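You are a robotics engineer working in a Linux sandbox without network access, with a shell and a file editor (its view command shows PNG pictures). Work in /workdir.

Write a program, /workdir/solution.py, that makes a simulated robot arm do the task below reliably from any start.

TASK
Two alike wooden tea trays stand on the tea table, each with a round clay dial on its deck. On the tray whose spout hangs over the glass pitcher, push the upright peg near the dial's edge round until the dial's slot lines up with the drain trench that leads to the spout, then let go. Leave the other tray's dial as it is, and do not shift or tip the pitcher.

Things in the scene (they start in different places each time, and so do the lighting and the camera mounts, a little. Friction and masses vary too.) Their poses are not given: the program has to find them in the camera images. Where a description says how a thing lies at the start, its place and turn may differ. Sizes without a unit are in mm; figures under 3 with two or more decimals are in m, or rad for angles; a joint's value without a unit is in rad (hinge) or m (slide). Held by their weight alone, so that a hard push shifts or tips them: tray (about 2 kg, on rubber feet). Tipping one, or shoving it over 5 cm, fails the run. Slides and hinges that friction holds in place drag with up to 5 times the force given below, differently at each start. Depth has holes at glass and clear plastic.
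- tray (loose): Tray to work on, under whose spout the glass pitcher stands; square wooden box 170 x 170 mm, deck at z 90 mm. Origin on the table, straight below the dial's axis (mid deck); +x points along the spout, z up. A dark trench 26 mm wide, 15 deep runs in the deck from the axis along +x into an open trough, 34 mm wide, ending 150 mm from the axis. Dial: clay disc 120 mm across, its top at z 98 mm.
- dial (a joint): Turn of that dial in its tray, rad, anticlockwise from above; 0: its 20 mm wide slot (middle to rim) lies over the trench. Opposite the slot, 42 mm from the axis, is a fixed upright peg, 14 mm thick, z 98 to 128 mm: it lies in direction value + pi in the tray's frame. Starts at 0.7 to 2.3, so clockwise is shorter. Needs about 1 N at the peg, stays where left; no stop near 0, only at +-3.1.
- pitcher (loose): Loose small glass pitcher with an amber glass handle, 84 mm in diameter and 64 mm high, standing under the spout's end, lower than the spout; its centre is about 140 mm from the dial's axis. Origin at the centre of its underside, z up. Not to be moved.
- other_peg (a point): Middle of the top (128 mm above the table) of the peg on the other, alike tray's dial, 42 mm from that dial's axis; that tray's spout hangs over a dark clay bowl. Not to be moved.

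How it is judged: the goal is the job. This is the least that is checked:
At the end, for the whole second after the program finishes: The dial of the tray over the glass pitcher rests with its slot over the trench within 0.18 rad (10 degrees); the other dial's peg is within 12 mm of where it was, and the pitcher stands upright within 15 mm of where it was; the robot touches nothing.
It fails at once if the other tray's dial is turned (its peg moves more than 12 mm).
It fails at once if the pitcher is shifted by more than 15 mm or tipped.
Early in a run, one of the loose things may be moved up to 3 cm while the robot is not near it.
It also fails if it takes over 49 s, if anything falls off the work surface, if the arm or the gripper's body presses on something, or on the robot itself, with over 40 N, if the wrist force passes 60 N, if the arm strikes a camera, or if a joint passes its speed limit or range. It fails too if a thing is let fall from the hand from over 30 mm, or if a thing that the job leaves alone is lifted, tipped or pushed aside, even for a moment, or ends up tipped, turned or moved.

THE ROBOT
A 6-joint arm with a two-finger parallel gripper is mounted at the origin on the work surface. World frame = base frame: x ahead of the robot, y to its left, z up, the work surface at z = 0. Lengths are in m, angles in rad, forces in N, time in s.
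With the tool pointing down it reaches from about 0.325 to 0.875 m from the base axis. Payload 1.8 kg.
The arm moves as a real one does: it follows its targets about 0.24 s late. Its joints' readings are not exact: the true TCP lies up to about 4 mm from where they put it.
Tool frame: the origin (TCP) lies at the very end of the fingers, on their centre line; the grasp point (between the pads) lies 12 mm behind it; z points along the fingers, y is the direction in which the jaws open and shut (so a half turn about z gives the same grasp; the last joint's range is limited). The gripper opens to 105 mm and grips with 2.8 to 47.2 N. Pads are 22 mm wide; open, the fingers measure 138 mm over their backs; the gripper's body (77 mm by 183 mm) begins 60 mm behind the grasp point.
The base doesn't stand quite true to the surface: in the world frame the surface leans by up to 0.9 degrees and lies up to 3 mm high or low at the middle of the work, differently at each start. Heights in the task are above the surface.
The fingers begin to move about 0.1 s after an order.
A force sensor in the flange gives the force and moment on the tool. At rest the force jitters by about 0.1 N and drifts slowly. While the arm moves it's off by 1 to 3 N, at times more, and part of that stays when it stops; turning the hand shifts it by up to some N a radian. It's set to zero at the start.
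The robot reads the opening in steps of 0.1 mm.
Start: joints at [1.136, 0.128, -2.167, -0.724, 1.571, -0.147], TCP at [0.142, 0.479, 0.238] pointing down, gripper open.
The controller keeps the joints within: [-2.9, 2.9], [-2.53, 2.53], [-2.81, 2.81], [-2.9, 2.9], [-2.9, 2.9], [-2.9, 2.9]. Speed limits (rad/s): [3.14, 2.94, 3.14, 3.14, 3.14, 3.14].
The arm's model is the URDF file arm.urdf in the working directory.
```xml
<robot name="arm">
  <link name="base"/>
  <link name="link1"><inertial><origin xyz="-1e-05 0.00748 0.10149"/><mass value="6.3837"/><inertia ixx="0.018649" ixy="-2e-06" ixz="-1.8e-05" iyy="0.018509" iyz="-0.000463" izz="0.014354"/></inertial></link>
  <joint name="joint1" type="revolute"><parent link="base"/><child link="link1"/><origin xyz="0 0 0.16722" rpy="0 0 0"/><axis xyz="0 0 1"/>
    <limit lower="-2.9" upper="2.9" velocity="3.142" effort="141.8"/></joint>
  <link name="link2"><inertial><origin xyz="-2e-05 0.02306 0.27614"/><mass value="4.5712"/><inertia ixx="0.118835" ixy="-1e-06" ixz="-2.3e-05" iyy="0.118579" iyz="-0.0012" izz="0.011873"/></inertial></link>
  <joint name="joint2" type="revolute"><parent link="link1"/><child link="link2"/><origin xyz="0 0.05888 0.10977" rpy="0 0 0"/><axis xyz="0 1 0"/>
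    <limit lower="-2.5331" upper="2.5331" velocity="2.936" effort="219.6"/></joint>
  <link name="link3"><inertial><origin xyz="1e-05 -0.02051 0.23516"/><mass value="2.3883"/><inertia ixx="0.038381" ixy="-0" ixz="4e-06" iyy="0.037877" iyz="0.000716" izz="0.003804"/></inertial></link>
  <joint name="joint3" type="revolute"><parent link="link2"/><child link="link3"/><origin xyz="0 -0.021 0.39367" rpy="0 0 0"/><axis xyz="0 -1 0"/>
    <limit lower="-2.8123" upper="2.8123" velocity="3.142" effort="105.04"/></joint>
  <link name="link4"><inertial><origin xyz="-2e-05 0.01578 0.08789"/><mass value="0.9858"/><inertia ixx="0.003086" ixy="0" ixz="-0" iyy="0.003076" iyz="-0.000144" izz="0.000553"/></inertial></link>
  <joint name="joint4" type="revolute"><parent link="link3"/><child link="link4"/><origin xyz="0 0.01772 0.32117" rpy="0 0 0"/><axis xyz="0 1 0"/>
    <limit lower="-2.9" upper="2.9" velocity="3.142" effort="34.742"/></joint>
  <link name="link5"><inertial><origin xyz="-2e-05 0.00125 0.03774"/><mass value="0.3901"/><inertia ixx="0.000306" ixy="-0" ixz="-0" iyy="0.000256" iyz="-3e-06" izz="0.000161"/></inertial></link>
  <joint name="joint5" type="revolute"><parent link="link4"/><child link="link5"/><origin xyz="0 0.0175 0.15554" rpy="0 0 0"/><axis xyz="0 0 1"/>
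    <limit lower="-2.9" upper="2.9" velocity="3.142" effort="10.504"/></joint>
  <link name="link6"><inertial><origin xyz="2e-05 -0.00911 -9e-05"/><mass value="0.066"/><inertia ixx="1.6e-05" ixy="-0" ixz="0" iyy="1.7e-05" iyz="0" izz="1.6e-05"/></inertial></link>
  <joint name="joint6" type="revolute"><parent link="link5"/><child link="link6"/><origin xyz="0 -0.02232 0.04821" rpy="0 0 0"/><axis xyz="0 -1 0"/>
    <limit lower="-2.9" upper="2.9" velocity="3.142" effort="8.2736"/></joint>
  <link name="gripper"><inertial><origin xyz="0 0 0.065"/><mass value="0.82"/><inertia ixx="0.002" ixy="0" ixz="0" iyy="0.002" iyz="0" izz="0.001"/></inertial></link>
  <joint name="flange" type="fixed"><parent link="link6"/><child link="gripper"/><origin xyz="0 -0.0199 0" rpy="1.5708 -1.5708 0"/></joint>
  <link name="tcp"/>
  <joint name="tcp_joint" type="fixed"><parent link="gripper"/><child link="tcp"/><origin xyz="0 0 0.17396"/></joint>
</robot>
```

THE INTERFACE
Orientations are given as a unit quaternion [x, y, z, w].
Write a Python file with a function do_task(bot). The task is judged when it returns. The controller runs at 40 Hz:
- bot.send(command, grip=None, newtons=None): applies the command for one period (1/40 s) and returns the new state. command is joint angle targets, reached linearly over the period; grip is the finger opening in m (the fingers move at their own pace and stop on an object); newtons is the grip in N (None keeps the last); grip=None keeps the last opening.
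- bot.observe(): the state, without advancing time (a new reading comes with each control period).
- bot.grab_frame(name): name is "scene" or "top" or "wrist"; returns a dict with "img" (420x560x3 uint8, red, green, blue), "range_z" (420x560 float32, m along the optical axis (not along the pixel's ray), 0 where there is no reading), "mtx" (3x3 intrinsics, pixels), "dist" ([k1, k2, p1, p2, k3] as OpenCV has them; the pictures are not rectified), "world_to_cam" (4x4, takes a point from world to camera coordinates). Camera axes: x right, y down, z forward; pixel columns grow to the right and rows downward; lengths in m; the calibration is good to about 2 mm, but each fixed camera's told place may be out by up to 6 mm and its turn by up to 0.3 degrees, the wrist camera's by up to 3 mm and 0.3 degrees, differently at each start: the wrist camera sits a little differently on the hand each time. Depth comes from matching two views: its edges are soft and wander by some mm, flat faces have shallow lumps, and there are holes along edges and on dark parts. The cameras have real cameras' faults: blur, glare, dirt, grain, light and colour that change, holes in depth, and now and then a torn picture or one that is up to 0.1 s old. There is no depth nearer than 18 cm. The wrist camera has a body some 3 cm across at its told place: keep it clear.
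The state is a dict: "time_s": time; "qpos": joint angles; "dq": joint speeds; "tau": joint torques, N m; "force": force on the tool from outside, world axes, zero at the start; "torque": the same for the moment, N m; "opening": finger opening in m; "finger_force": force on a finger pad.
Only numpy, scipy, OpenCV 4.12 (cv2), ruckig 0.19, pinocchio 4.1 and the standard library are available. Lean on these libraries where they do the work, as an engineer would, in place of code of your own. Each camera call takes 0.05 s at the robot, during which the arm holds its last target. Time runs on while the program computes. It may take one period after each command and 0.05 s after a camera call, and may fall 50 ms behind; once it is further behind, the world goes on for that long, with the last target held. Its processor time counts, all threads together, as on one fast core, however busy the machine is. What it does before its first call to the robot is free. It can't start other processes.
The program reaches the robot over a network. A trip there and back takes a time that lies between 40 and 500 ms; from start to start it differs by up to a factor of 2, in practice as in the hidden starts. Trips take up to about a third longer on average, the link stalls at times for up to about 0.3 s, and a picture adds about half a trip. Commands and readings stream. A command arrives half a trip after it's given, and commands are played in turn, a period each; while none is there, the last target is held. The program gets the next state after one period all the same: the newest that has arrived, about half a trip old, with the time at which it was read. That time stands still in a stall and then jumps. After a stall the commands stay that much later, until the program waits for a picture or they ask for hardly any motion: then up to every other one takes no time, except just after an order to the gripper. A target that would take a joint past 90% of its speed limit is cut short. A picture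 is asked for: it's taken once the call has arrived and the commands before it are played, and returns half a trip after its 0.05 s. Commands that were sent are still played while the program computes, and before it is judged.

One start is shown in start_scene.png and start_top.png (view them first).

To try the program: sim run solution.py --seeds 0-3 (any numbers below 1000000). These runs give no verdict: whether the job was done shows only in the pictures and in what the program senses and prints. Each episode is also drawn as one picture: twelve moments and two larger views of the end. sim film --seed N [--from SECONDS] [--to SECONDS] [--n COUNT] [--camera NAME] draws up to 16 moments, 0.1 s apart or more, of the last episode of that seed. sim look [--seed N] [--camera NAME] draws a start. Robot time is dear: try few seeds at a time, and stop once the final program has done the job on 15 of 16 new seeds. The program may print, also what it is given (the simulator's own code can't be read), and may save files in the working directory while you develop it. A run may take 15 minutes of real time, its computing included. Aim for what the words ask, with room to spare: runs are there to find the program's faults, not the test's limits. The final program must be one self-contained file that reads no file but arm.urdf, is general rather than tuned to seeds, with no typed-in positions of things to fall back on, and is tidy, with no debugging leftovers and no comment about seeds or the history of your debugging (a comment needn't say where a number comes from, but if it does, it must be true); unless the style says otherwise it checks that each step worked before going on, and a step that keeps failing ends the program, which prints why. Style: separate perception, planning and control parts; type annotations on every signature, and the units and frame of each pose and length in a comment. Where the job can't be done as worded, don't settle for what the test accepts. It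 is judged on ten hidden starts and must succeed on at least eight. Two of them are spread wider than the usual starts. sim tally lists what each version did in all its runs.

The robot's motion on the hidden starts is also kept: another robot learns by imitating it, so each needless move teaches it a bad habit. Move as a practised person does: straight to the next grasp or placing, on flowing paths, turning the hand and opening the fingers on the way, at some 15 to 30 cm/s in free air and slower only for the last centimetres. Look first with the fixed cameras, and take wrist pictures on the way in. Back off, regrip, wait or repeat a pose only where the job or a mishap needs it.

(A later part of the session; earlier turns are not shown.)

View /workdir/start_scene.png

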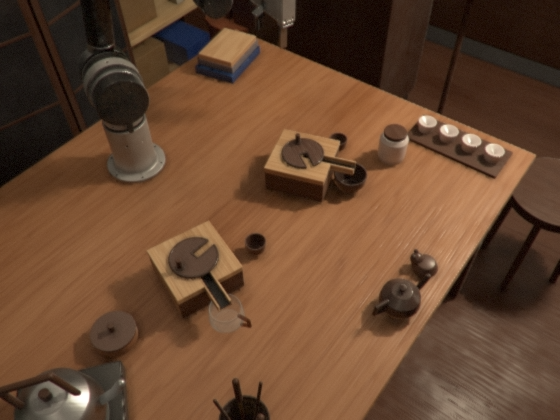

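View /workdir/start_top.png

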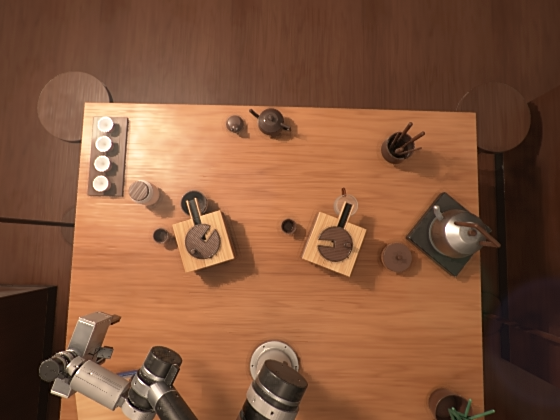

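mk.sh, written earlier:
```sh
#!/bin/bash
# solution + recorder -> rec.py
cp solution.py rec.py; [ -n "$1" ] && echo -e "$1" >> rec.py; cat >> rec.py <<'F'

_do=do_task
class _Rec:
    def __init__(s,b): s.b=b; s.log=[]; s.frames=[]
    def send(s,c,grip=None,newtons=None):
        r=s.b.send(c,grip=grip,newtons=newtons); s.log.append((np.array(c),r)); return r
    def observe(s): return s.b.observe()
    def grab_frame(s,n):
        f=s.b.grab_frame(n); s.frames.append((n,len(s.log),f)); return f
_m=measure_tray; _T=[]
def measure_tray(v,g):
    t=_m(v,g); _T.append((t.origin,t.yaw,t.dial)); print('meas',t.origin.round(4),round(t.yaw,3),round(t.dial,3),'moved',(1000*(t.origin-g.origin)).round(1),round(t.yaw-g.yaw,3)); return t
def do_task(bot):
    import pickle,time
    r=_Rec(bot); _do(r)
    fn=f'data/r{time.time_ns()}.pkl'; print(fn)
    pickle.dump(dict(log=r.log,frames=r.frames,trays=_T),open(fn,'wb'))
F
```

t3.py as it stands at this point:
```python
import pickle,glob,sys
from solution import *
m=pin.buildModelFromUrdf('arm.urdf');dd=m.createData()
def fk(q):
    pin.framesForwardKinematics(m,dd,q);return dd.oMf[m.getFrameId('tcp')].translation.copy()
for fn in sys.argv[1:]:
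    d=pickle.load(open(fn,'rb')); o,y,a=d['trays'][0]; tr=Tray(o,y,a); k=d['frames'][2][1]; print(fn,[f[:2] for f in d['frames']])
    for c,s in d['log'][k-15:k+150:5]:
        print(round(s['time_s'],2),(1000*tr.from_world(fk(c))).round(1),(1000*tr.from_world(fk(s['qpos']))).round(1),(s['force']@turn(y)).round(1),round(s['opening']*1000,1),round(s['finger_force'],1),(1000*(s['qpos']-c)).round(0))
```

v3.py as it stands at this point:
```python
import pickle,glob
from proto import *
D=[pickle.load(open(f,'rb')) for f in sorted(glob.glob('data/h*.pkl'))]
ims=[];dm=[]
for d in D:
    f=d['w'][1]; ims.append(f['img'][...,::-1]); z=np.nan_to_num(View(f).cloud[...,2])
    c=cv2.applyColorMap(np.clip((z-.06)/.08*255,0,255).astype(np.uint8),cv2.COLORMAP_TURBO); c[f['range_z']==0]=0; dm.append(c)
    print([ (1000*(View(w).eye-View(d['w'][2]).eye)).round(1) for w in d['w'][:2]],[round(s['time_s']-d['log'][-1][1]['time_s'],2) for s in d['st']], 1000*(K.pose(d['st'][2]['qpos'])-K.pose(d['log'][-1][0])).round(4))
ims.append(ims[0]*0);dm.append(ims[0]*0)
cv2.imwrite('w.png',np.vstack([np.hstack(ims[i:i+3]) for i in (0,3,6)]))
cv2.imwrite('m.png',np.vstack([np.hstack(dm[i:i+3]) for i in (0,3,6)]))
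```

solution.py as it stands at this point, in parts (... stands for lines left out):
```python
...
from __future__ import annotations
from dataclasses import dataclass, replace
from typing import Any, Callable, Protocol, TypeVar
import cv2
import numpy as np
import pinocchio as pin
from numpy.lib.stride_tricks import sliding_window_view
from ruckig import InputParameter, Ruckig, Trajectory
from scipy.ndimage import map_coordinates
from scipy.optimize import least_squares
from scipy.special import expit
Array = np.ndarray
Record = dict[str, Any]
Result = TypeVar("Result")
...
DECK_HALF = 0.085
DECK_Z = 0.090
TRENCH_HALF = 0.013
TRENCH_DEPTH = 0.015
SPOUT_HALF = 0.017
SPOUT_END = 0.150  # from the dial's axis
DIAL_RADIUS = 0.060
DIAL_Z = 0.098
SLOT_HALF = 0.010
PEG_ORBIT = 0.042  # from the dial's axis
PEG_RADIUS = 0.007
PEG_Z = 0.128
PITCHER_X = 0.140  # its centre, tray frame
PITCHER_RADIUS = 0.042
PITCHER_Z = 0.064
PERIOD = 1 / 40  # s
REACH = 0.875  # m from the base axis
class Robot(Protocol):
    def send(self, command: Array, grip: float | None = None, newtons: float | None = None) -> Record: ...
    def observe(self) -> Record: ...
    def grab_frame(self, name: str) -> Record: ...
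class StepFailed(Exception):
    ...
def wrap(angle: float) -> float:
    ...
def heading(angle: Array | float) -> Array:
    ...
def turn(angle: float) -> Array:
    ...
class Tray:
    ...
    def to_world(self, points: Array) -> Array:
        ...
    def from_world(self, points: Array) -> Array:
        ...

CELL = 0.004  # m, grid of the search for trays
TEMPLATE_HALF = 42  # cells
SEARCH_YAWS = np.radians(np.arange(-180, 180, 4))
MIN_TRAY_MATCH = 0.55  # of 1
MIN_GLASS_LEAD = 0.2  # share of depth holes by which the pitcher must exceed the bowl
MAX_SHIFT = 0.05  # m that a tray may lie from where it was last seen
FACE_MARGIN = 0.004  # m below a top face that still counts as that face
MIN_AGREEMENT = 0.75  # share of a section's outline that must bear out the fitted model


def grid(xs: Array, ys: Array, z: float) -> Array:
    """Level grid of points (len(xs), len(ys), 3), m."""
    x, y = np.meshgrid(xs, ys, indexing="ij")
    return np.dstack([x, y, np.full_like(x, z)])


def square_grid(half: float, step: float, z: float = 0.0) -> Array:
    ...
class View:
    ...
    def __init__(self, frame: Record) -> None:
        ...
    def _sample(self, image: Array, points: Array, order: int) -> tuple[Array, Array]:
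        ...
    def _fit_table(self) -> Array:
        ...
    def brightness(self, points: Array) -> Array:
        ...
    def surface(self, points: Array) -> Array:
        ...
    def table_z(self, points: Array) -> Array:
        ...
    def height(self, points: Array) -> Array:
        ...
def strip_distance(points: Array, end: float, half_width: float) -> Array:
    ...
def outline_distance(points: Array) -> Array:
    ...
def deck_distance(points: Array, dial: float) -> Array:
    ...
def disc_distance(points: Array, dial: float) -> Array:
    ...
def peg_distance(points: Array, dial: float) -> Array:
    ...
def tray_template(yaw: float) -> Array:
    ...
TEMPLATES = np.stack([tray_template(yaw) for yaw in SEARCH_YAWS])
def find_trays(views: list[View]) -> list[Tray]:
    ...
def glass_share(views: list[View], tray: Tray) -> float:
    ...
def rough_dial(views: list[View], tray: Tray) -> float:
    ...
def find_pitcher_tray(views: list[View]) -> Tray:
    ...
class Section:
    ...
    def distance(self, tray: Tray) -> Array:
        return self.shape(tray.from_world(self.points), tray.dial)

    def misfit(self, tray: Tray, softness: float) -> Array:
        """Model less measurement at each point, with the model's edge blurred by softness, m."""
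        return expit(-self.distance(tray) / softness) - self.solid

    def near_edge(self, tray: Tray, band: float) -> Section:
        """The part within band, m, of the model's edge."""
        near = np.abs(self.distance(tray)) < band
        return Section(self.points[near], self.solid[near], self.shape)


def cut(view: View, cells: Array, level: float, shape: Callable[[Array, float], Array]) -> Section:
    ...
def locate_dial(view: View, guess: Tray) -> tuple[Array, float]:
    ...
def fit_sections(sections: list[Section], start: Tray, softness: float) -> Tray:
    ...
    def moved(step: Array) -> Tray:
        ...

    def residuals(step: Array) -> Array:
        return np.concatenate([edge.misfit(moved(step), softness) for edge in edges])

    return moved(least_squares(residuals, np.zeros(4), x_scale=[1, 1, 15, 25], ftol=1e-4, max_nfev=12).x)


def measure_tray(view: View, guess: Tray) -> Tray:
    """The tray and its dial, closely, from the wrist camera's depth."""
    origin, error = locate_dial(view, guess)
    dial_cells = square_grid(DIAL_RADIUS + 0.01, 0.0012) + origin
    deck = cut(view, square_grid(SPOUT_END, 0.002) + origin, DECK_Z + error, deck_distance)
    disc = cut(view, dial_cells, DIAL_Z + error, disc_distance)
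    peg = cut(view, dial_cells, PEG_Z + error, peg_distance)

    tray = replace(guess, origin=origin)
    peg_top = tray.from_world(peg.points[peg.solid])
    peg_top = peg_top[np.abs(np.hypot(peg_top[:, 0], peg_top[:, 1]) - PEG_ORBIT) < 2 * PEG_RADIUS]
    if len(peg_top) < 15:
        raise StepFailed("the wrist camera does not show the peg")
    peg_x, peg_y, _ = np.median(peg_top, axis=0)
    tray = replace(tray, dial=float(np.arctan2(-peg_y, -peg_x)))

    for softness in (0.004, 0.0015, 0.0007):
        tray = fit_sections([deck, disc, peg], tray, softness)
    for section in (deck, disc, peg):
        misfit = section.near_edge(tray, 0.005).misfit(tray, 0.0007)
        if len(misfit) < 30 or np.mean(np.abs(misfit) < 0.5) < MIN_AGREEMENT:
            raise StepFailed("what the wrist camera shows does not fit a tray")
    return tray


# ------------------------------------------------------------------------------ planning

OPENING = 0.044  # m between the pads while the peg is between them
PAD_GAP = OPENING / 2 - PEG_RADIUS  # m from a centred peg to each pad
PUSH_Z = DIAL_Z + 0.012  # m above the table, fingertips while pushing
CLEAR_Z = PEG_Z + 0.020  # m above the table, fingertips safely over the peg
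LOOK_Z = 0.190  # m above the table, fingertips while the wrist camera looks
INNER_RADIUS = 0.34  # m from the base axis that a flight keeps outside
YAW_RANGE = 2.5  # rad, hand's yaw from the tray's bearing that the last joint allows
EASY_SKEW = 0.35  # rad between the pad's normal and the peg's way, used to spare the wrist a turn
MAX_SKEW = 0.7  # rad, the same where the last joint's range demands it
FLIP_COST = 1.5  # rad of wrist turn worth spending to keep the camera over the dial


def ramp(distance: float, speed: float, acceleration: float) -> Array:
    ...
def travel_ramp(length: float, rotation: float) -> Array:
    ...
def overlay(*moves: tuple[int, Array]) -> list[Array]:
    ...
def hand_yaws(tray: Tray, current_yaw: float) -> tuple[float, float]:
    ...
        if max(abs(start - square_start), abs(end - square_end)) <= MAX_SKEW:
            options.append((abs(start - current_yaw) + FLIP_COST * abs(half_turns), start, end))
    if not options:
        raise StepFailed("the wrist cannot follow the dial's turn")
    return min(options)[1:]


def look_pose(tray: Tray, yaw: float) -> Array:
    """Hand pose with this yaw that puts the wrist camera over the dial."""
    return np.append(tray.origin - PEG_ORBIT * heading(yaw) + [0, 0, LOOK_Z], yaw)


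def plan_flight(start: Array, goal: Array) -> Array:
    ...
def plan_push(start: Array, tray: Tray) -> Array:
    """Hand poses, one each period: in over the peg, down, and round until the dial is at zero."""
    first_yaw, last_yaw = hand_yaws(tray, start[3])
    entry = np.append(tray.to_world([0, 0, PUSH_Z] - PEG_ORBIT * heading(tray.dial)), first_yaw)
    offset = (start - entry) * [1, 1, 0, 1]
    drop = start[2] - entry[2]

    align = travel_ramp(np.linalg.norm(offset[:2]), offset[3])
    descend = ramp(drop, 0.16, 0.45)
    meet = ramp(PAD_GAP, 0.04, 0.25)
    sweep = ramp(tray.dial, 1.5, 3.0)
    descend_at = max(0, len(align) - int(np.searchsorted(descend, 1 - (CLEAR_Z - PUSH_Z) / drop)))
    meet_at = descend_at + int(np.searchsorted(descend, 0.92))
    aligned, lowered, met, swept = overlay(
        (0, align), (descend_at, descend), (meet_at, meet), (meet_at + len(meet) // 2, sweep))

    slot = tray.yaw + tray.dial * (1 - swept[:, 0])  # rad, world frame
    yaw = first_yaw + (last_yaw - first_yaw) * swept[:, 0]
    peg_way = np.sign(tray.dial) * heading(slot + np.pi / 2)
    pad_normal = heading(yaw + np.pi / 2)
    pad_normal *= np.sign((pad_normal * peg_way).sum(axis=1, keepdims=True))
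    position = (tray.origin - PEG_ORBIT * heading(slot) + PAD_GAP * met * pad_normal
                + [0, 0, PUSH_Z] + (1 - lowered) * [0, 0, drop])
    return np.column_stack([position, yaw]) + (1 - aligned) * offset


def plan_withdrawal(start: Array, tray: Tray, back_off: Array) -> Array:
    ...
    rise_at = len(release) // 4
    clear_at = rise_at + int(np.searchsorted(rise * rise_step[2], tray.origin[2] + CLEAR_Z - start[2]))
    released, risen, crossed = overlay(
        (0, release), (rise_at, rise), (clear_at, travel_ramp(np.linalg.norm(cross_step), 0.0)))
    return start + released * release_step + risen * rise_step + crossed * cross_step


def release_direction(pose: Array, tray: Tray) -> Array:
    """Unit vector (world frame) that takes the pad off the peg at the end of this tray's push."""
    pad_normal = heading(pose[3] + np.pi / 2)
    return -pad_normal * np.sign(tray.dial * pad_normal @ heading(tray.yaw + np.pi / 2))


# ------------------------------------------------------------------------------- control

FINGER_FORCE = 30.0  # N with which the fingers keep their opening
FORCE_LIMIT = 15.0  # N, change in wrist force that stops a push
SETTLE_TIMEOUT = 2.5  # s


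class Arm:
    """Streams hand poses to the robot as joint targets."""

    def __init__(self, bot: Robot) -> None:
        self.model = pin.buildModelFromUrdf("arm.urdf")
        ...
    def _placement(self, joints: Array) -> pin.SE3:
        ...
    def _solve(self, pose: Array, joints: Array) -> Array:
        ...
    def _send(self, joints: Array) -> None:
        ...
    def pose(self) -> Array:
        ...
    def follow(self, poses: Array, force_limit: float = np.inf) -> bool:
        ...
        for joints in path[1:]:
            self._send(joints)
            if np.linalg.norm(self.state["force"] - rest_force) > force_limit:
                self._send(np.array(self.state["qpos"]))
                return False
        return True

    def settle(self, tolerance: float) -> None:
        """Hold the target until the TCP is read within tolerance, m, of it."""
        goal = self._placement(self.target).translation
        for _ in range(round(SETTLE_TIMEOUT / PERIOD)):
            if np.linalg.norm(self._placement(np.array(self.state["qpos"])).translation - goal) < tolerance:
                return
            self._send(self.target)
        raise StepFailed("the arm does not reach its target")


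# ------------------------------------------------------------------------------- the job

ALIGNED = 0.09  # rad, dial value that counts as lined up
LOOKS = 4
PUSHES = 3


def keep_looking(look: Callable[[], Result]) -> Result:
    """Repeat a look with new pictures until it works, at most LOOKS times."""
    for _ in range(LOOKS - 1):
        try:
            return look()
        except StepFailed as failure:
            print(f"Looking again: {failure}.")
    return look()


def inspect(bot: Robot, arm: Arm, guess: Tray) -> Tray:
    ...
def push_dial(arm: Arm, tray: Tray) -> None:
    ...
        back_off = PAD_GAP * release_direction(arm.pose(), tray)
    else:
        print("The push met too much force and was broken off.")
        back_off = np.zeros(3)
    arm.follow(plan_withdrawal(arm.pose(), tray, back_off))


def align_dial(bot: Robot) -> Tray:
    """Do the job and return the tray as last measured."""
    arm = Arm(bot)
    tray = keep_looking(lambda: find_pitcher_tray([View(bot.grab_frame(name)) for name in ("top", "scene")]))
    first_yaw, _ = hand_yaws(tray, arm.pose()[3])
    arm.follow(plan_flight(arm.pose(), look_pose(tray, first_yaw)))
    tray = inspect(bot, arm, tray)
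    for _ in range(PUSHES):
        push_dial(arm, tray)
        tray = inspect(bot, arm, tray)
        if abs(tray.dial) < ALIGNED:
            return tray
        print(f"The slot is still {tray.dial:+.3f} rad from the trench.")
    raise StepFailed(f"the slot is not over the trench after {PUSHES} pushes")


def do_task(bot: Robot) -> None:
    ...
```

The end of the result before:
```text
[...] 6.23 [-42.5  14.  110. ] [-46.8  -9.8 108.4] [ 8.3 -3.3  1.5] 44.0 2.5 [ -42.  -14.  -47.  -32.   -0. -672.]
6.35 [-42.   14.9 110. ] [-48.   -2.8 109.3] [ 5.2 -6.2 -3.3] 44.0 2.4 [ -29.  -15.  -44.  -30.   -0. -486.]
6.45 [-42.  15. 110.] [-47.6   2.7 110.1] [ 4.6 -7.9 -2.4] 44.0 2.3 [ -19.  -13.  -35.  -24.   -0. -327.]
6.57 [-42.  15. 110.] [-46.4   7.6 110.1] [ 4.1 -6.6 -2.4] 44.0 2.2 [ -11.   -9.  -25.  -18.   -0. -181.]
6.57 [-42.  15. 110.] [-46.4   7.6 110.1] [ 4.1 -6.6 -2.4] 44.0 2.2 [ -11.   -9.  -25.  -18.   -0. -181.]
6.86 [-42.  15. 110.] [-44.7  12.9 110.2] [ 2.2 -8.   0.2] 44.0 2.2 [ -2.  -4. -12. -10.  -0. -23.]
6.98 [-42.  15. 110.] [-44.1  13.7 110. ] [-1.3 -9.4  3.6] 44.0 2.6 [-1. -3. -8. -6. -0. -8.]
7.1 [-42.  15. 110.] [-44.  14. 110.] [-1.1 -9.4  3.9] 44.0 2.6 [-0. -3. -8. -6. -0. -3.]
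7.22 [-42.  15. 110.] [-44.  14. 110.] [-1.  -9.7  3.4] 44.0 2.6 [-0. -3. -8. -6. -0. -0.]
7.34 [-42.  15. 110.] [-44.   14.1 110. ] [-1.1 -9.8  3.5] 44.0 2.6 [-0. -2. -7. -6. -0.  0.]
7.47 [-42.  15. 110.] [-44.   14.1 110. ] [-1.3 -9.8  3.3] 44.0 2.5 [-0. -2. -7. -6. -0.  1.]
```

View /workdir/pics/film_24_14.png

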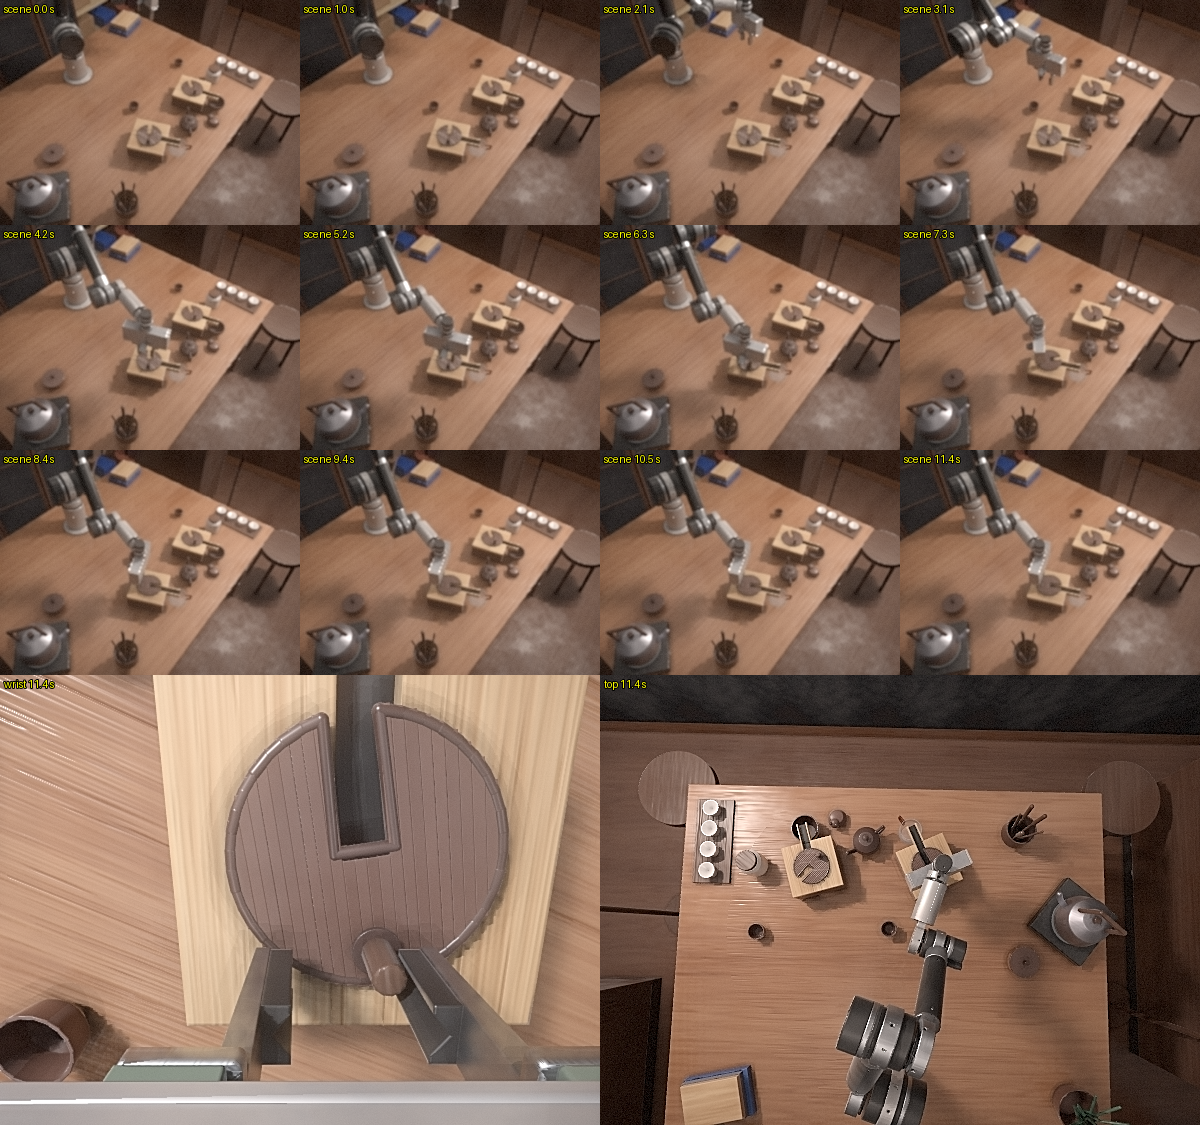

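```bash
cd /workdir; sed -i 's/k-15:k+150:5/k+115::6/; s/,(1000\*(s\[.qpos.\]-c)).round(0))/,(1000*(s["qpos"]-c)).round(0),(1000*s["dq"]).round(0))/' t3.py; python3 t3.py data/r1799218858417567040.pkl data/r1799218858341328933.pkl data/r1799218857900955820.pkl data/r1799218856937105130.pkl
```

```text
data/r1799218858417567040.pkl [('top', 0), ('scene', 0), ('wrist', 146)]
7.41 [-42.   14.9 110. ] [-46.6  -0.7 109.6] [ 1.  -3.7 -1.3] 44.0 1.8 [ -23.   10.   19.    9.   -0. -237.] [ 5.200e+01 -4.400e+01 -9.900e+01 -5.400e+01 -1.000e+00  1.024e+03]
7.56 [-42.  15. 110.] [-46.4   4.9 109.5] [-1.7 -3.3 -1.1] 44.0 1.9 [ -17.    5.    8.    3.   -0. -113.] [ 37. -23. -53. -28.  -1. 659.]
7.7 [-42.  15. 110.] [-46.    7.9 109.5] [-1.4 -4.  -1.1] 44.0 2.0 [-13.   3.   3.   1.  -0. -45.] [ 19. -10. -23. -11.  -0. 317.]
7.85 [-42.  15. 110.] [-45.7   9.8 109.5] [-4.9 -4.1  0.9] 44.0 2.3 [-10.   1.   1.  -0.  -2. -14.] [ 16.  -6.  -9.  -1.  -7. 111.]
8.01 [-42.  15. 110.] [-45.5  10.5 109.4] [-4.4 -3.6  1.2] 44.0 2.3 [-9.  1.  0. -0. -2. -4.] [ 2. -1. -2. -2. -0. 33.]
8.16 [-42.  15. 110.] [-45.4  10.6 109.4] [-4.2 -3.7  1.1] 44.0 2.3 [-8.  1. -0. -0. -2. -2.] [ 1.  0. -0. -1. -0.  9.]
8.31 [-42.  15. 110.] [-45.4  10.6 109.4] [-4.4 -3.8  1.2] 44.0 2.3 [-8.  1. -0. -0. -2. -1.] [-0.  0. -1.  0.  0.  3.]
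8.45 [-42.  15. 110.] [-45.4  10.6 109.4] [-4.6 -3.7  1.2] 44.0 2.3 [-8.  1. -0. -0. -2. -0.] [-1.  0.  0. -1. -0.  1.]
8.61 [-42.  15. 110.] [-45.4  10.6 109.4] [-4.4 -3.5  1.2] 44.0 2.3 [-8.  1. -0. -0. -2. -0.] [ 1. -0.  0.  0. -0.  0.]
8.74 [-42.  15. 110.] [-45.4  10.6 109.4] [-4.4 -3.7  1.3] 44.0 2.3 [-8.  1. -0. -0. -2. -0.] [-0.  0. -0. -0.  1.  0.]
8.91 [-42.  15. 110.] [-45.4  10.6 109.4] [-4.6 -3.7  1.1] 44.0 2.3 [-8.  1. -0. -0. -2. -0.] [ 0.  0. -0.  0.  1. -1.]
9.05 [-42.  15. 110.] [-45.4  10.6 109.4] [-4.7 -3.5  0.9] 44.0 2.3 [-8.  1. -0. -0. -2. -0.] [ 0.  0. -0. -1.  0.  0.]
9.2 [-42.  15. 110.] [-45.4  10.6 109.4] [-4.5 -3.5  1.2] 44.0 2.3 [-8.  1. -0. -0. -2. -0.] [ 1. -1. -1.  0.  1.  0.]
9.34 [-42.  15. 110.] [-45.4  10.6 109.4] [-4.4 -3.5  1.2] 44.0 2.3 [-8.  1. -0. -0. -2. -0.] [ 0.  0. -0. -0.  1. -1.]
9.5 [-42.  15. 110.] [-45.4  10.6 109.4] [-4.6 -3.6  1.2] 44.0 2.3 [-8.  1. -0. -0. -2. -0.] [ 0.  0.  0. -0.  1. -0.]
9.65 [-42.  15. 110.] [-45.4  10.6 109.4] [-4.8 -3.6  1.3] 44.0 2.3 [-8.  1. -0. -0. -2. -0.] [ 0.  0.  0. -1.  0. -0.]
9.8 [-42.  15. 110.] [-45.4  10.6 109.4] [-4.5 -3.5  1.3] 44.0 2.3 [-8.  1. -0. -0. -2. -0.] [-0. -0.  0. -1. -0.  0.]
9.95 [-42.  15. 110.] [-45.4  10.6 109.4] [-4.8 -3.7  1.2] 44.0 2.3 [-8.  1. -0. -0. -2. -0.] [-0. -0.  0.  1. -1.  0.]
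data/r1799218858341328933.pkl [('top', 0), ('scene', 0), ('wrist', 115), ('wrist', 323)]
6.82 [-43.4   9.5 110. ] [-39.9 -17.3 109.2] [ 2.4 -0.8 -1.5] 44.0 1.2 [ -62.    4.    4.    1.   -0. -565.] [ 129.  -21.  -61.  -38.   -0. 1469.]
6.96 [-42.4  13.6 110. ] [-42.5  -8.9 109.1] [ 2.5  0.6 -1.1] 44.0 1.4 [ -53.    0.   -6.   -5.   -0. -455.] [ 137.   -7.  -21.   -9.   -0. 1417.]
7.12 [-42.   14.9 110. ] [-4.36e+01 -1.00e-01  1.09e+02] [ 1.4 -0.4 -2.3] 44.0 1.2 [ -35.   -1.   -9.   -6.   -0. -281.] [ 1.190e+02  0.000e+00  1.000e+00 -2.000e+00  0.000e+00  1.144e+03]
7.27 [-42.  15. 110.] [-44.2   6.4 109. ] [ 0.9  0.3 -0.2] 44.0 1.1 [ -20.   -1.   -9.   -6.   -0. -138.] [ 80.  -0.   0.  -2.   0. 769.]
7.42 [-42.  15. 110.] [-44.6  10.2 109. ] [ 2.7 -0.6  0.2] 44.0 1.0 [-12.  -1.  -9.  -6.  -0. -54.] [ 38.   0.   1.  -2.   0. 373.]
7.57 [-42.  15. 110.] [-44.8  12.1 109.1] [ 1.6 -0.5 -0.6] 44.0 1.0 [ -7.  -1.  -9.  -6.  -0. -18.] [ 30.   2.  16.   4.  -2. 143.]
7.72 [-42.  15. 110.] [-43.7  13.6 109.6] [-3.  -0.7 -0.3] 44.0 1.4 [-3. -1. -6. -5. -0. -5.] [20. -1. 27. 31.  1. 38.]
7.87 [-42.   14.6 110. ] [-42.7  14.5 109.9] [-1.7 -0.6 -1.3] 44.0 1.3 [-0. -0. -2. -2. -0. -1.] [ 9. -0. 15.  8. -1. 12.]
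8.02 [-42.   10.  110.6] [-42.3  14.8 110.1] [-2.2 -1.1 -0.9] 44.0 1.3 [12.  3.  0. -3. -0. 11.] [ 3. -0.  6.  3.  0.  4.]
8.17 [-42.    2.9 118.8] [-42.1  14.9 110.2] [-2.2 -0.7 -0.7] 44.0 1.3 [ 28.  38.  -3. -42.  -0.  28.] [ 0. -0.  1.  3.  0. -0.]
8.32 [-42.    0.  139.3] [-42.1  14.9 110.2] [-2.2 -1.1 -0.1] 44.0 1.3 [  35.  121.  -22. -144.   -0.   33.] [ -0.  -2.   4.  21.  -2. -75.]
8.47 [-42.   -0.  164.7] [-43.4  11.5 110.9] [ 1.1  3.1 -1. ] 44.0 0.0 [  27.  207.  -53. -253.    0.   20.] [-107. -178.   31.  238.   -0.  -92.]
8.6 [-42.   -0.  183.5] [-42.9   5.8 120.8] [-0.1  2.3 -0.6] 44.0 0.0 [  13.  229.  -72. -294.   -0.   10.] [ -72. -432.   91.  517.   -0.  -57.]
8.77 [-42.   -0.  189.8] [-41.9   2.8 143.6] [ 0.5  3.  -0.7] 44.0 0.0 [   7.  161.  -59. -216.    0.    4.] [ -18. -581.  173.  724.   -0.  -20.]
8.92 [-42.  -0. 190.] [-40.9   2.1 166.9] [0.2 1.9 0.6] 44.0 0.0 [   5.   80.  -33. -114.    0.    2.] [  -5. -471.  170.  606.    0.   -6.]
9.07 [-42.  -0. 190.] [-40.8   1.9 182.9] [1.  3.3 0.7] 44.0 0.0 [  5.  27. -12. -45.   0.   1.] [  -1. -229.   95.  316.    0.   -2.]
data/r1799218857900955820.pkl [('top', 0), ('scene', 0), ('wrist', 107)]
6.57 [-42.  15. 110.] [-46.4   7.6 110.1] [ 4.1 -6.6 -2.4] 44.0 2.2 [ -11.   -9.  -25.  -18.   -0. -181.] [  59.   33.   76.   40.   -0. 1033.]
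6.86 [-42.  15. 110.] [-44.7  12.9 110.2] [ 2.2 -8.   0.2] 44.0 2.2 [ -2.  -4. -12. -10.  -0. -23.] [ 11.   8.  39.  51.   0. 192.]
7.02 [-42.  15. 110.] [-44.1  13.8 110. ] [-1.3 -9.2  4. ] 44.0 2.6 [-1. -3. -8. -6. -0. -6.] [ 4.  6.  8. -0. -0. 53.]
7.17 [-42.  15. 110.] [-44.  14. 110.] [-0.8 -9.9  3.6] 44.0 2.6 [-0. -3. -8. -6. -0. -1.] [ 1.  0.  1.  0.  0. 15.]
7.33 [-42.  15. 110.] [-44.   14.1 110. ] [-1.  -9.9  3.4] 44.0 2.6 [-0. -2. -7. -6. -0.  0.] [-0.  1.  0.  2.  1.  5.]
7.47 [-42.  15. 110.] [-44.   14.1 110. ] [-1.3 -9.8  3.3] 44.0 2.5 [-0. -2. -7. -6. -0.  1.] [ 0.  0.  1. -1. -0.  1.]
7.62 [-42.  15. 110.] [-44.   14.1 110. ] [-0.9 -9.7  3.5] 44.0 2.5 [-0. -2. -7. -6. -0.  1.] [ 0. -0.  0. -1. -0.  0.]
7.75 [-42.  15. 110.] [-44.   14.1 110. ] [-0.9 -9.5  3.5] 44.0 2.5 [-0. -2. -7. -6. -0.  1.] [-0. -0.  0. -1.  0. -0.]
7.92 [-42.  15. 110.] [-44.   14.1 110. ] [-0.9 -9.6  3.7] 44.0 2.5 [-0. -2. -7. -6. -0.  1.] [-0.  1.  0.  0. -0. -0.]
8.07 [-42.  15. 110.] [-44.   14.1 110. ] [-1.2 -9.9  3.5] 44.0 2.5 [-0. -2. -7. -6. -0.  1.] [ 0. -0.  0.  1.  0. -0.]
8.22 [-42.  15. 110.] [-44.   14.1 110. ] [-1.2 -9.5  3.5] 44.0 2.5 [-0. -2. -7. -6. -0.  1.] [-1. -0.  0.  2.  0. -1.]
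8.36 [-42.  15. 110.] [-44.   14.1 110. ] [-1.  -9.6  3.6] 44.0 2.5 [-0. -2. -7. -6. -0.  1.] [ 0. -0. -0.  0. -0.  0.]
8.53 [-42.  15. 110.] [-44.   14.1 110. ] [-1.3 -9.8  3.5] 44.0 2.5 [-0. -2. -7. -6. -0.  1.] [ 0.  0.  0. -0. -0. -0.]
8.68 [-42.  15. 110.] [-44.   14.1 110. ] [-1.  -9.6  3.4] 44.0 2.5 [-0. -2. -7. -6. -0.  1.] [ 0. -0.  0.  1.  0. -1.]
8.82 [-42.  15. 110.] [-44.   14.1 110. ] [-1.2 -9.8  3.4] 44.0 2.5 [-0. -2. -7. -6. -0.  1.] [ 1.  0.  0. -1. -0. -0.]
data/r1799218856937105130.pkl [('top', 0), ('scene', 0), ('wrist', 151), ('wrist', 341)]
7.71 [-42.  15. 110.] [-43.6  13.7 108.3] [6.4 3.1 0.1] 44.0 1.0 [ -3.   2.  -4.  -4.  -0. -51.] [ 20.   1.   0.  -0.   0. 377.]
7.86 [-42.  15. 110.] [-43.4  14.7 108.3] [ 5.8  2.9 -0. ] 44.0 0.9 [ -1.   2.  -4.  -4.  -0. -16.] [  6.   0.  -0.  -0.   1. 128.]
8.0 [-42.  15. 110.] [-43.3  15.1 108.3] [6.  2.2 0.2] 44.0 0.9 [-0.  2. -4. -4. -0. -5.] [ 2. -1.  1.  0. -0. 41.]
8.15 [-42.  15. 110.] [-43.3  15.2 108.3] [6.  2.5 0.4] 44.0 0.9 [-0.  2. -4. -4. -0. -1.] [ 1. -2. -1.  1.  1. 11.]
8.31 [-42.   14.8 110. ] [-43.1  15.2 109. ] [ 4.5  3.6 -0.8] 44.0 0.6 [ 0.  0. -4. -4. -0.  0.] [ 0. -7.  0.  0.  0.  3.]
8.46 [-42.   11.1 110.2] [-42.9  15.2 109.4] [ 5.2  4.6 -0. ] 44.0 0.1 [ 6. -1. -5. -4. -0.  6.] [ 1. -2. 19.  9.  3. -0.]
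8.61 [-42.    3.9 116.5] [-42.   14.9 110.1] [ 4.7  4.6 -0.2] 44.0 0.0 [ 17.  11. -11. -23.   0.  17.] [ 1.  0.  5.  2. -1. -0.]
8.76 [-42.    0.2 135.3] [-41.9  14.9 110.2] [4.5 3.7 0.5] 44.0 0.0 [ 23.  51. -23. -74.   0.  23.] [ 0. -1. 16. 25.  0. -0.]
8.88 [-42.   -0.  160.7] [-41.5  14.6 110.9] [3.7 5.2 0. ] 44.0 0.0 [  23.  103.  -39. -140.    0.   17.] [-23. -39.  37.  96.  -2. -65.]
9.06 [-42.    0.  181.2] [-41.9   7.4 121.1] [ 5.   4.8 -0.3] 44.0 0.0 [  12.  122.  -48. -166.    0.    7.] [ -73. -219.   79.  292.   -1.  -45.]
9.2 [-42.   -0.  189.4] [-41.5   3.1 140. ] [ 4.2  4.6 -1.5] 44.0 0.0 [   5.   98.  -43. -139.    0.    3.] [ -21. -314.  113.  408.    0.  -17.]
9.34 [-42.  -0. 190.] [-40.9   1.9 162.3] [ 4.1  3.9 -0.9] 44.0 0.0 [  4.  54. -27. -83.   0.   2.] [  -4. -293.  122.  388.    0.   -6.]
9.5 [-42.  -0. 190.] [-40.7   1.5 181.5] [4.6 4.4 0.3] 44.0 0.0 [  3.  18. -10. -33.   0.   1.] [  -6. -157.   76.  228.   -0.   -4.]
```

```bash
cd /workdir; python3 - <<'E'
s=open('solution.py').read()
def rep(a,b):
    global s
    assert s.count(a)==1,a
    s=s.replace(a,b)
def between(a,b,new):
    global s
    i=s.index(a); j=s.index(b,i); s=s[:i]+new+s[j:]

rep('''    def near_edge(self''','''    def where(self, keep: Array) -> Section:
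        return Section(self.points[keep], self.solid[keep], self.shape)

    def near_edge(self''')
rep('''        near = np.abs(self.distance(tray)) < band
        return Section(self.points[near], self.solid[near], self.shape)
''','''        return self.where(np.abs(self.distance(tray)) < band)
''')
between('def measure_tray','# ------------------------------------------------------------------------------ planning','''def best_match(sections: list[Section], trays: list[Tray]) -> Tray:
    """The candidate that the sections contradict least."""
    thinned = [section.where(np.arange(0, len(section.solid), 5)) for section in sections]
    return min(trays, key=lambda tray: sum(np.abs(part.misfit(tray, 0.001)).sum() for part in thinned))


def check_fit(deck: Section, disc: Section, peg: Section, tray: Tray) -> None:
    """Fail unless the outlines bear out the fit and the slot or the peg is really seen."""
    for section in (deck, disc):
        misfit = section.near_edge(tray, 0.005).misfit(tray, 0.0007)
        if len(misfit) < 200 or np.mean(np.abs(misfit) < 0.5) < MIN_AGREEMENT:
            raise StepFailed("what the wrist camera shows does not fit a tray")
    on_dial = np.linalg.norm(tray.from_world(disc.points)[:, :2], axis=1) < DIAL_RADIUS - 0.003
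    slot_area = np.count_nonzero(~disc.solid & on_dial & (disc.distance(tray) > 0)) * FINE_CELL ** 2
    peg_area = np.count_nonzero(peg.solid & (peg.distance(tray) < 0)) * FINE_CELL ** 2
    if max(slot_area / (2 * SLOT_HALF * DIAL_RADIUS), peg_area / (np.pi * PEG_RADIUS ** 2)) < MIN_SEEN:
        raise StepFailed("the wrist camera shows neither the slot nor the peg")


def measure_tray(view: View, guess: Tray) -> Tray:
    """The tray and its dial, closely, from the wrist camera's depth."""
    origin, error = locate_dial(view, guess)
    dial_cells = square_grid(DIAL_RADIUS + 0.01, FINE_CELL) + origin
    deck = cut(view, square_grid(SPOUT_END, 0.002) + origin, DECK_Z + error, deck_distance)
    disc = cut(view, dial_cells, DIAL_Z + error, disc_distance)
    peg = cut(view, dial_cells, PEG_Z + error, peg_distance)
    tray = best_match([deck], [Tray(origin, guess.yaw + change) for change in np.linspace(-0.6, 0.6, 13)])
    tray = best_match([disc, peg], [replace(tray, dial=dial) for dial in SEARCH_YAWS[::2]])
    for softness in (0.003, 0.0015, 0.0007):
        tray = fit_sections([deck, disc, peg], tray, softness)
    check_fit(deck, disc, peg, tray)
    return tray


''')
rep("FACE_MARGIN = 0.004 ","FINE_CELL = 0.0012  # m, grid over the dial in a wrist picture\nFACE_MARGIN = 0.004 ")
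rep("bear out the fitted model\n","bear out the fitted model\nMIN_SEEN = 0.4  # share of the slot or of the peg's top that must be in view\n")
rep("PUSH_Z = DIAL_Z + 0.012","PUSH_Z = DIAL_Z + 0.013")
rep("INNER_RADIUS =","LOOK_BACK = 0.052  # m from the dial's axis to the fingertips then, so that they hide none of it\nINNER_RADIUS =")
rep("tray.origin - PEG_ORBIT * heading(yaw) + [0, 0, LOOK_Z]","tray.origin - LOOK_BACK * heading(yaw) + [0, 0, LOOK_Z]")
between('def release_direction','# ------------------------------------------------------------------------------- control','''def plan_nudge(start: Array, step: Array) -> Array:
    """Hand poses, one each period, for a slow, short step (m, world frame)."""
    return start + ramp(np.linalg.norm(step), 0.03, 0.4)[:, None] * np.append(step, 0)


''')
between("    peg_way = np.sign","    position = (tray","")
rep("PAD_GAP * met * pad_normal\n","PAD_GAP * met * pad_normal(tray, slot, yaw)\n")
rep('def look_pose(','''def pad_normal(tray: Tray, slot: Array | float, yaw: Array | float) -> Array:
    """Unit vectors (world frame) along which the pad pushes, for these slot headings and hand yaws, rad."""
    return np.sign(tray.dial * np.cos(slot - yaw))[..., None] * heading(yaw + np.pi / 2)


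def look_pose(''')
rep("FORCE_LIMIT = 15.0","FORCE_LIMIT = 20.0")
rep("SETTLE_TIMEOUT = 2.5  # s\n","COAST_TIME = 0.15  # s, how far a stopping hand still goes, as a multiple of its speed\nPUSH_TOLERANCE = 0.0015  # m by which the pad may end short of its goal\n")
between("    def settle(","# ------------------------------------------------------------------------------- the job",'''    def position(self) -> Array:
        """The TCP as last read: m, world frame."""
        return self._placement(np.array(self.state["qpos"])).translation

    def velocity(self) -> Array:
        """The TCP's velocity as last read: m/s, world frame."""
        jacobian = pin.computeFrameJacobian(
            self.model, self.data, np.array(self.state["qpos"]), self.tcp, pin.LOCAL_WORLD_ALIGNED)
        return jacobian[:3] @ self.state["dq"]

    def hold_until(self, condition: Callable[[], bool], timeout: float) -> bool:
        """Hold the target until the condition is met; False if the timeout, s, came first."""
        for _ in range(round(timeout / PERIOD)):
            if condition():
                return True
            self._send(self.target)
        return False


def finish_push(arm: Arm, direction: Array) -> None:
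    """Make up for what the arm yields to the dial's drag along direction (unit, world frame)."""
    goal = arm.pose()[:3]

    def shortfall() -> float:
        return (goal - arm.position()) @ direction

    arm.hold_until(lambda: shortfall() < 0.012 and np.linalg.norm(arm.velocity()) < 0.02, 2.0)
    lasting = min(shortfall() - COAST_TIME * arm.velocity() @ direction, 0.008)
    if lasting > PUSH_TOLERANCE:
        arm.follow(plan_nudge(arm.pose(), lasting * direction))
    arm.hold_until(lambda: shortfall() < PUSH_TOLERANCE, 0.7)


''')
between("def keep_looking","def align_dial",'''def keep_looking(look: Callable[[], Result], prepare_retry: Callable[[], object] = lambda: None) -> Result:
    """Repeat a look with new pictures until it works, at most LOOKS times."""
    for _ in range(LOOKS - 1):
        try:
            return look()
        except StepFailed as failure:
            print(f"Looking again: {failure}.")
            prepare_retry()
    return look()


def inspect(bot: Robot, arm: Arm, guess: Tray) -> Tray:
    """Measure the tray with the wrist camera, from further back if the view is poor."""

    def look() -> Tray:
        if not arm.hold_until(lambda: np.linalg.norm(arm.position() - arm.pose()[:3]) < 0.008, 2.5):
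            raise StepFailed("the hand does not reach its looking pose")
        return measure_tray(View(bot.grab_frame("wrist")), guess)

    def step_back() -> None:
        pose = arm.pose()
        arm.follow(plan_flight(pose, pose + np.append([0, 0, 0.025] - 0.015 * heading(pose[3]), 0)))

    return keep_looking(look, step_back)


def push_dial(arm: Arm, tray: Tray) -> None:
    """Push the peg round to the dial's zero, let go, and rise to the looking height."""
    if arm.follow(plan_push(arm.pose(), tray), FORCE_LIMIT):
        direction = pad_normal(tray, tray.yaw, arm.pose()[3])
        finish_push(arm, direction)
        back_off = -PAD_GAP * direction
    else:
        print("The push met too much force and was broken off.")
        back_off = np.zeros(3)
    arm.follow(plan_withdrawal(arm.pose(), tray, back_off))


''')
open('solution.py','w').write(s)
E
cat > t4.py <<'E'
import pickle,glob,time
from solution import *
rng=np.random.default_rng(0)
W=[]
for fn in sorted(glob.glob('data/h*.pkl')):
    d=pickle.load(open(fn,'rb')); W.append((d['w'][2],Tray(*d['tray'])))
for fn in sorted(glob.glob('data/r*.pkl'))[:6]:
    d=pickle.load(open(fn,'rb')); W+=[(f[2],Tray(*d['trays'][0])) for f in d['frames'][3:]]
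for w,g in W:
    t=time.process_time(); m=measure_tray(View(w),g); t=time.process_time()-t; out=[]
    for k in range(8):
        w2=dict(w); z=w['range_z'].copy()
        if k%4==1: z[205:]=0
        if k%4==2: z[:85]=0
        if k%4==3:
            for _ in range(4): cv2.circle(z,(int(rng.uniform(180,380)),int(rng.uniform(50,250))),25,0,-1)
        w2['range_z']=z
        try:
            r=measure_tray(View(w2),Tray(g.origin+.035*heading(rng.uniform(0,7)),g.yaw+rng.uniform(-.4,.4)))
            out.append('%.1f/%.2f/%.2f'%(1000*np.linalg.norm(r.origin-m.origin),r.yaw-m.yaw,r.dial-m.dial))
        except StepFailed as e: out.append(str(e)[-12:])
    print('%.2f'%t,round(m.dial,3),*out)
E
OMP_NUM_THREADS=1 python3 t4.py; ./mk.sh; sim run rec.py --seeds 14-21 | grep -v drawn
```

```text
0.09 1.064 0.0/0.00/-0.00 0.3/-0.00/0.00 0.3/0.00/-0.01 0.0/-0.00/-0.00 0.1/0.00/0.00 0.3/-0.00/-0.00 0.3/0.00/-0.01 0.0/0.00/-0.00
0.15 2.125 0.1/0.00/-0.00 1.1/0.01/-0.01 0.7/-0.00/0.00 0.2/0.00/0.00 0.0/0.00/0.00 1.0/0.01/-0.01 0.7/-0.01/0.01 0.0/-0.00/-0.01
0.12 0.882 0.0/-0.00/0.00 0.3/-0.00/-0.01 0.1/-0.00/-0.00  nor the peg 0.0/-0.00/0.00 0.2/-0.00/-0.01 0.2/0.00/-0.01 0.2/-0.00/-0.01
0.07 1.732 0.0/-0.00/0.00 0.3/0.00/-0.01 0.2/-0.00/0.00 0.0/0.00/0.00 0.1/-0.00/-0.00 0.4/0.00/-0.01 0.2/-0.00/-0.00 0.1/-0.00/0.01
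0.08 1.766 0.1/0.00/0.00 0.7/0.01/-0.01 0.3/-0.00/0.00 0.3/0.00/0.01 0.0/0.00/-0.00 0.7/0.01/-0.01 0.4/-0.00/0.00 0.3/-0.00/-0.00
0.09 1.664 0.1/-0.00/0.00 0.1/-0.00/0.00 0.1/0.00/-0.01 0.1/0.00/0.01 0.1/0.00/-0.00 0.0/-0.00/0.00 0.1/0.00/-0.01 0.2/-0.00/-0.00
0.07 1.003 0.0/-0.00/-0.00 0.2/0.00/-0.00 0.5/0.00/-0.01 0.1/0.00/0.00 0.1/0.00/-0.00 0.2/0.00/-0.01 0.4/-0.00/-0.01 0.1/-0.00/0.00
0.09 1.393 0.1/-0.00/0.00 0.3/0.00/-0.00 0.3/-0.00/0.00 0.2/-0.00/0.00 0.0/-0.00/0.00 0.3/0.00/-0.00 0.2/-0.00/-0.00  nor the peg
0.07 -0.011 0.1/-0.00/0.00 0.4/0.00/0.00 0.6/-0.01/0.01 0.1/0.00/-0.00 0.1/0.00/-0.00 0.3/0.00/0.00 0.6/0.00/0.00 0.0/0.00/0.00
0.07 -0.015 0.1/-0.00/0.00 0.7/0.01/-0.00 0.9/-0.02/0.02 0.2/-0.00/0.00 0.0/0.00/-0.00 0.8/0.01/-0.00 0.8/-0.02/0.02 0.1/-0.00/0.01
seed 14: ran (11.25 s, 0.23 s of it while the program computed)
  peaks (forces smoothed over 0.04 s; joint_speed as a share of its limit): {'wrist_N': 7.34, 'joint_speed': 0.43}
  printed:
    meas [ 0.6542 -0.1143  0.0038] 0.434 1.732 moved [ 4.2 -2.3  3.8] 0.015
    meas [ 0.653  -0.1134  0.0035] 0.436 0.009 moved [-1.1  0.9 -0.3] 0.002
    Done: the slot is +0.009 rad from the trench.
    data/r1799219011872757733.pkl
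seed 15: ran (10.74 s, 0.5 s of it while the program computed)
  peaks (forces smoothed over 0.04 s; joint_speed as a share of its limit): {'wrist_N': 7.52, 'joint_speed': 0.61}
  printed:
    meas [0.5167 0.1787 0.002 ] -0.099 1.06 moved [-5.3  2.7  2. ] -0.029
    meas [0.5129 0.1836 0.0021] -0.127 -0.011 moved [-3.8  4.8  0.1] -0.027
    Done: the slot is -0.011 rad from the trench.
    data/r1799219010811403952.pkl
seed 16: ran (10.17 s, 0.47 s of it while the program computed)
  peaks (forces smoothed over 0.04 s; joint_speed as a share of its limit): {'wrist_N': 2.88, 'joint_speed': 0.51}
  printed:
    meas [0.4867 0.2355 0.0049] 0.172 1.007 moved [-3.3  7.5  4.9] 0.032
    meas [0.4864 0.2376 0.005 ] 0.178 0.021 moved [-0.3  2.1  0.1] 0.006
    Done: the slot is +0.021 rad from the trench.
    data/r1799219010927846989.pkl
seed 17: ran (10.85 s, 0.3 s of it while the program computed)
  peaks (forces smoothed over 0.04 s; joint_speed as a share of its limit): {'wrist_N': 7.57, 'joint_speed': 0.41}
  printed:
    meas [0.5291 0.1844 0.0064] 0.067 1.665 moved [3.1 0.4 6.4] -0.003
    meas [0.5311 0.1835 0.0066] 0.069 -0.032 moved [ 2.1 -0.9  0.2] 0.001
    Done: the slot is -0.032 rad from the trench.
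    data/r1799219012752264780.pkl
seed 18: ran (11.97 s, 0.36 s of it while the program computed)
  peaks (forces smoothed over 0.04 s; joint_speed as a share of its limit): {'wrist_N': 7.36, 'joint_speed': 0.61}
  printed:
    meas [ 0.3453 -0.2697  0.0043] -0.945 1.761 moved [-4.7 -1.7  4.3] -0.037
    meas [ 0.3457 -0.2671  0.0042] -0.945 0.012 moved [ 0.4  2.6 -0.1] 0.0
    Done: the slot is +0.012 rad from the trench.
    data/r1799219021303540012.pkl
seed 19: ran (11.31 s, 0.34 s of it while the program computed)
  peaks (forces smoothed over 0.04 s; joint_speed as a share of its limit): {'wrist_N': 7.83, 'joint_speed': 0.6}
  printed:
    meas [ 0.4035 -0.2902 -0.0008] -0.404 1.401 moved [-6.5 -2.2 -0.8] 0.015
    meas [ 0.4063 -0.2887 -0.0011] -0.403 -0.047 moved [ 2.8  1.6 -0.3] 0.001
    Done: the slot is -0.047 rad from the trench.
    data/r1799219020814849786.pkl
seed 20: ran (10.73 s)
  peaks (forces smoothed over 0.04 s; joint_speed as a share of its limit): {'wrist_N': 5.55, 'joint_speed': 0.54}
  printed:
    meas [ 0.5931 -0.2706  0.0072] -0.089 0.7 moved [-0.9  9.4  7.2] -0.02
    meas [ 0.5943 -0.27    0.0072] -0.087 -0.002 moved [ 1.1  0.5 -0. ] 0.003
    Done: the slot is -0.002 rad from the trench.
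    data/r1799219024676721247.pkl
seed 21: ran (9.63 s, 0.05 s of it while the program computed)
  peaks (forces smoothed over 0.04 s; joint_speed as a share of its limit): {'wrist_N': 4.49, 'joint_speed': 0.6}
  printed:
    meas [0.5825 0.0971 0.0033] -0.484 0.988 moved [-3.5  1.1  3.3] 0.005
    meas [0.5832 0.0956 0.0033] -0.484 -0.026 moved [ 0.7 -1.5 -0. ] 0.0
    Done: the slot is -0.026 rad from the trench.
    data/r1799219026082802524.pkl
8 run
```

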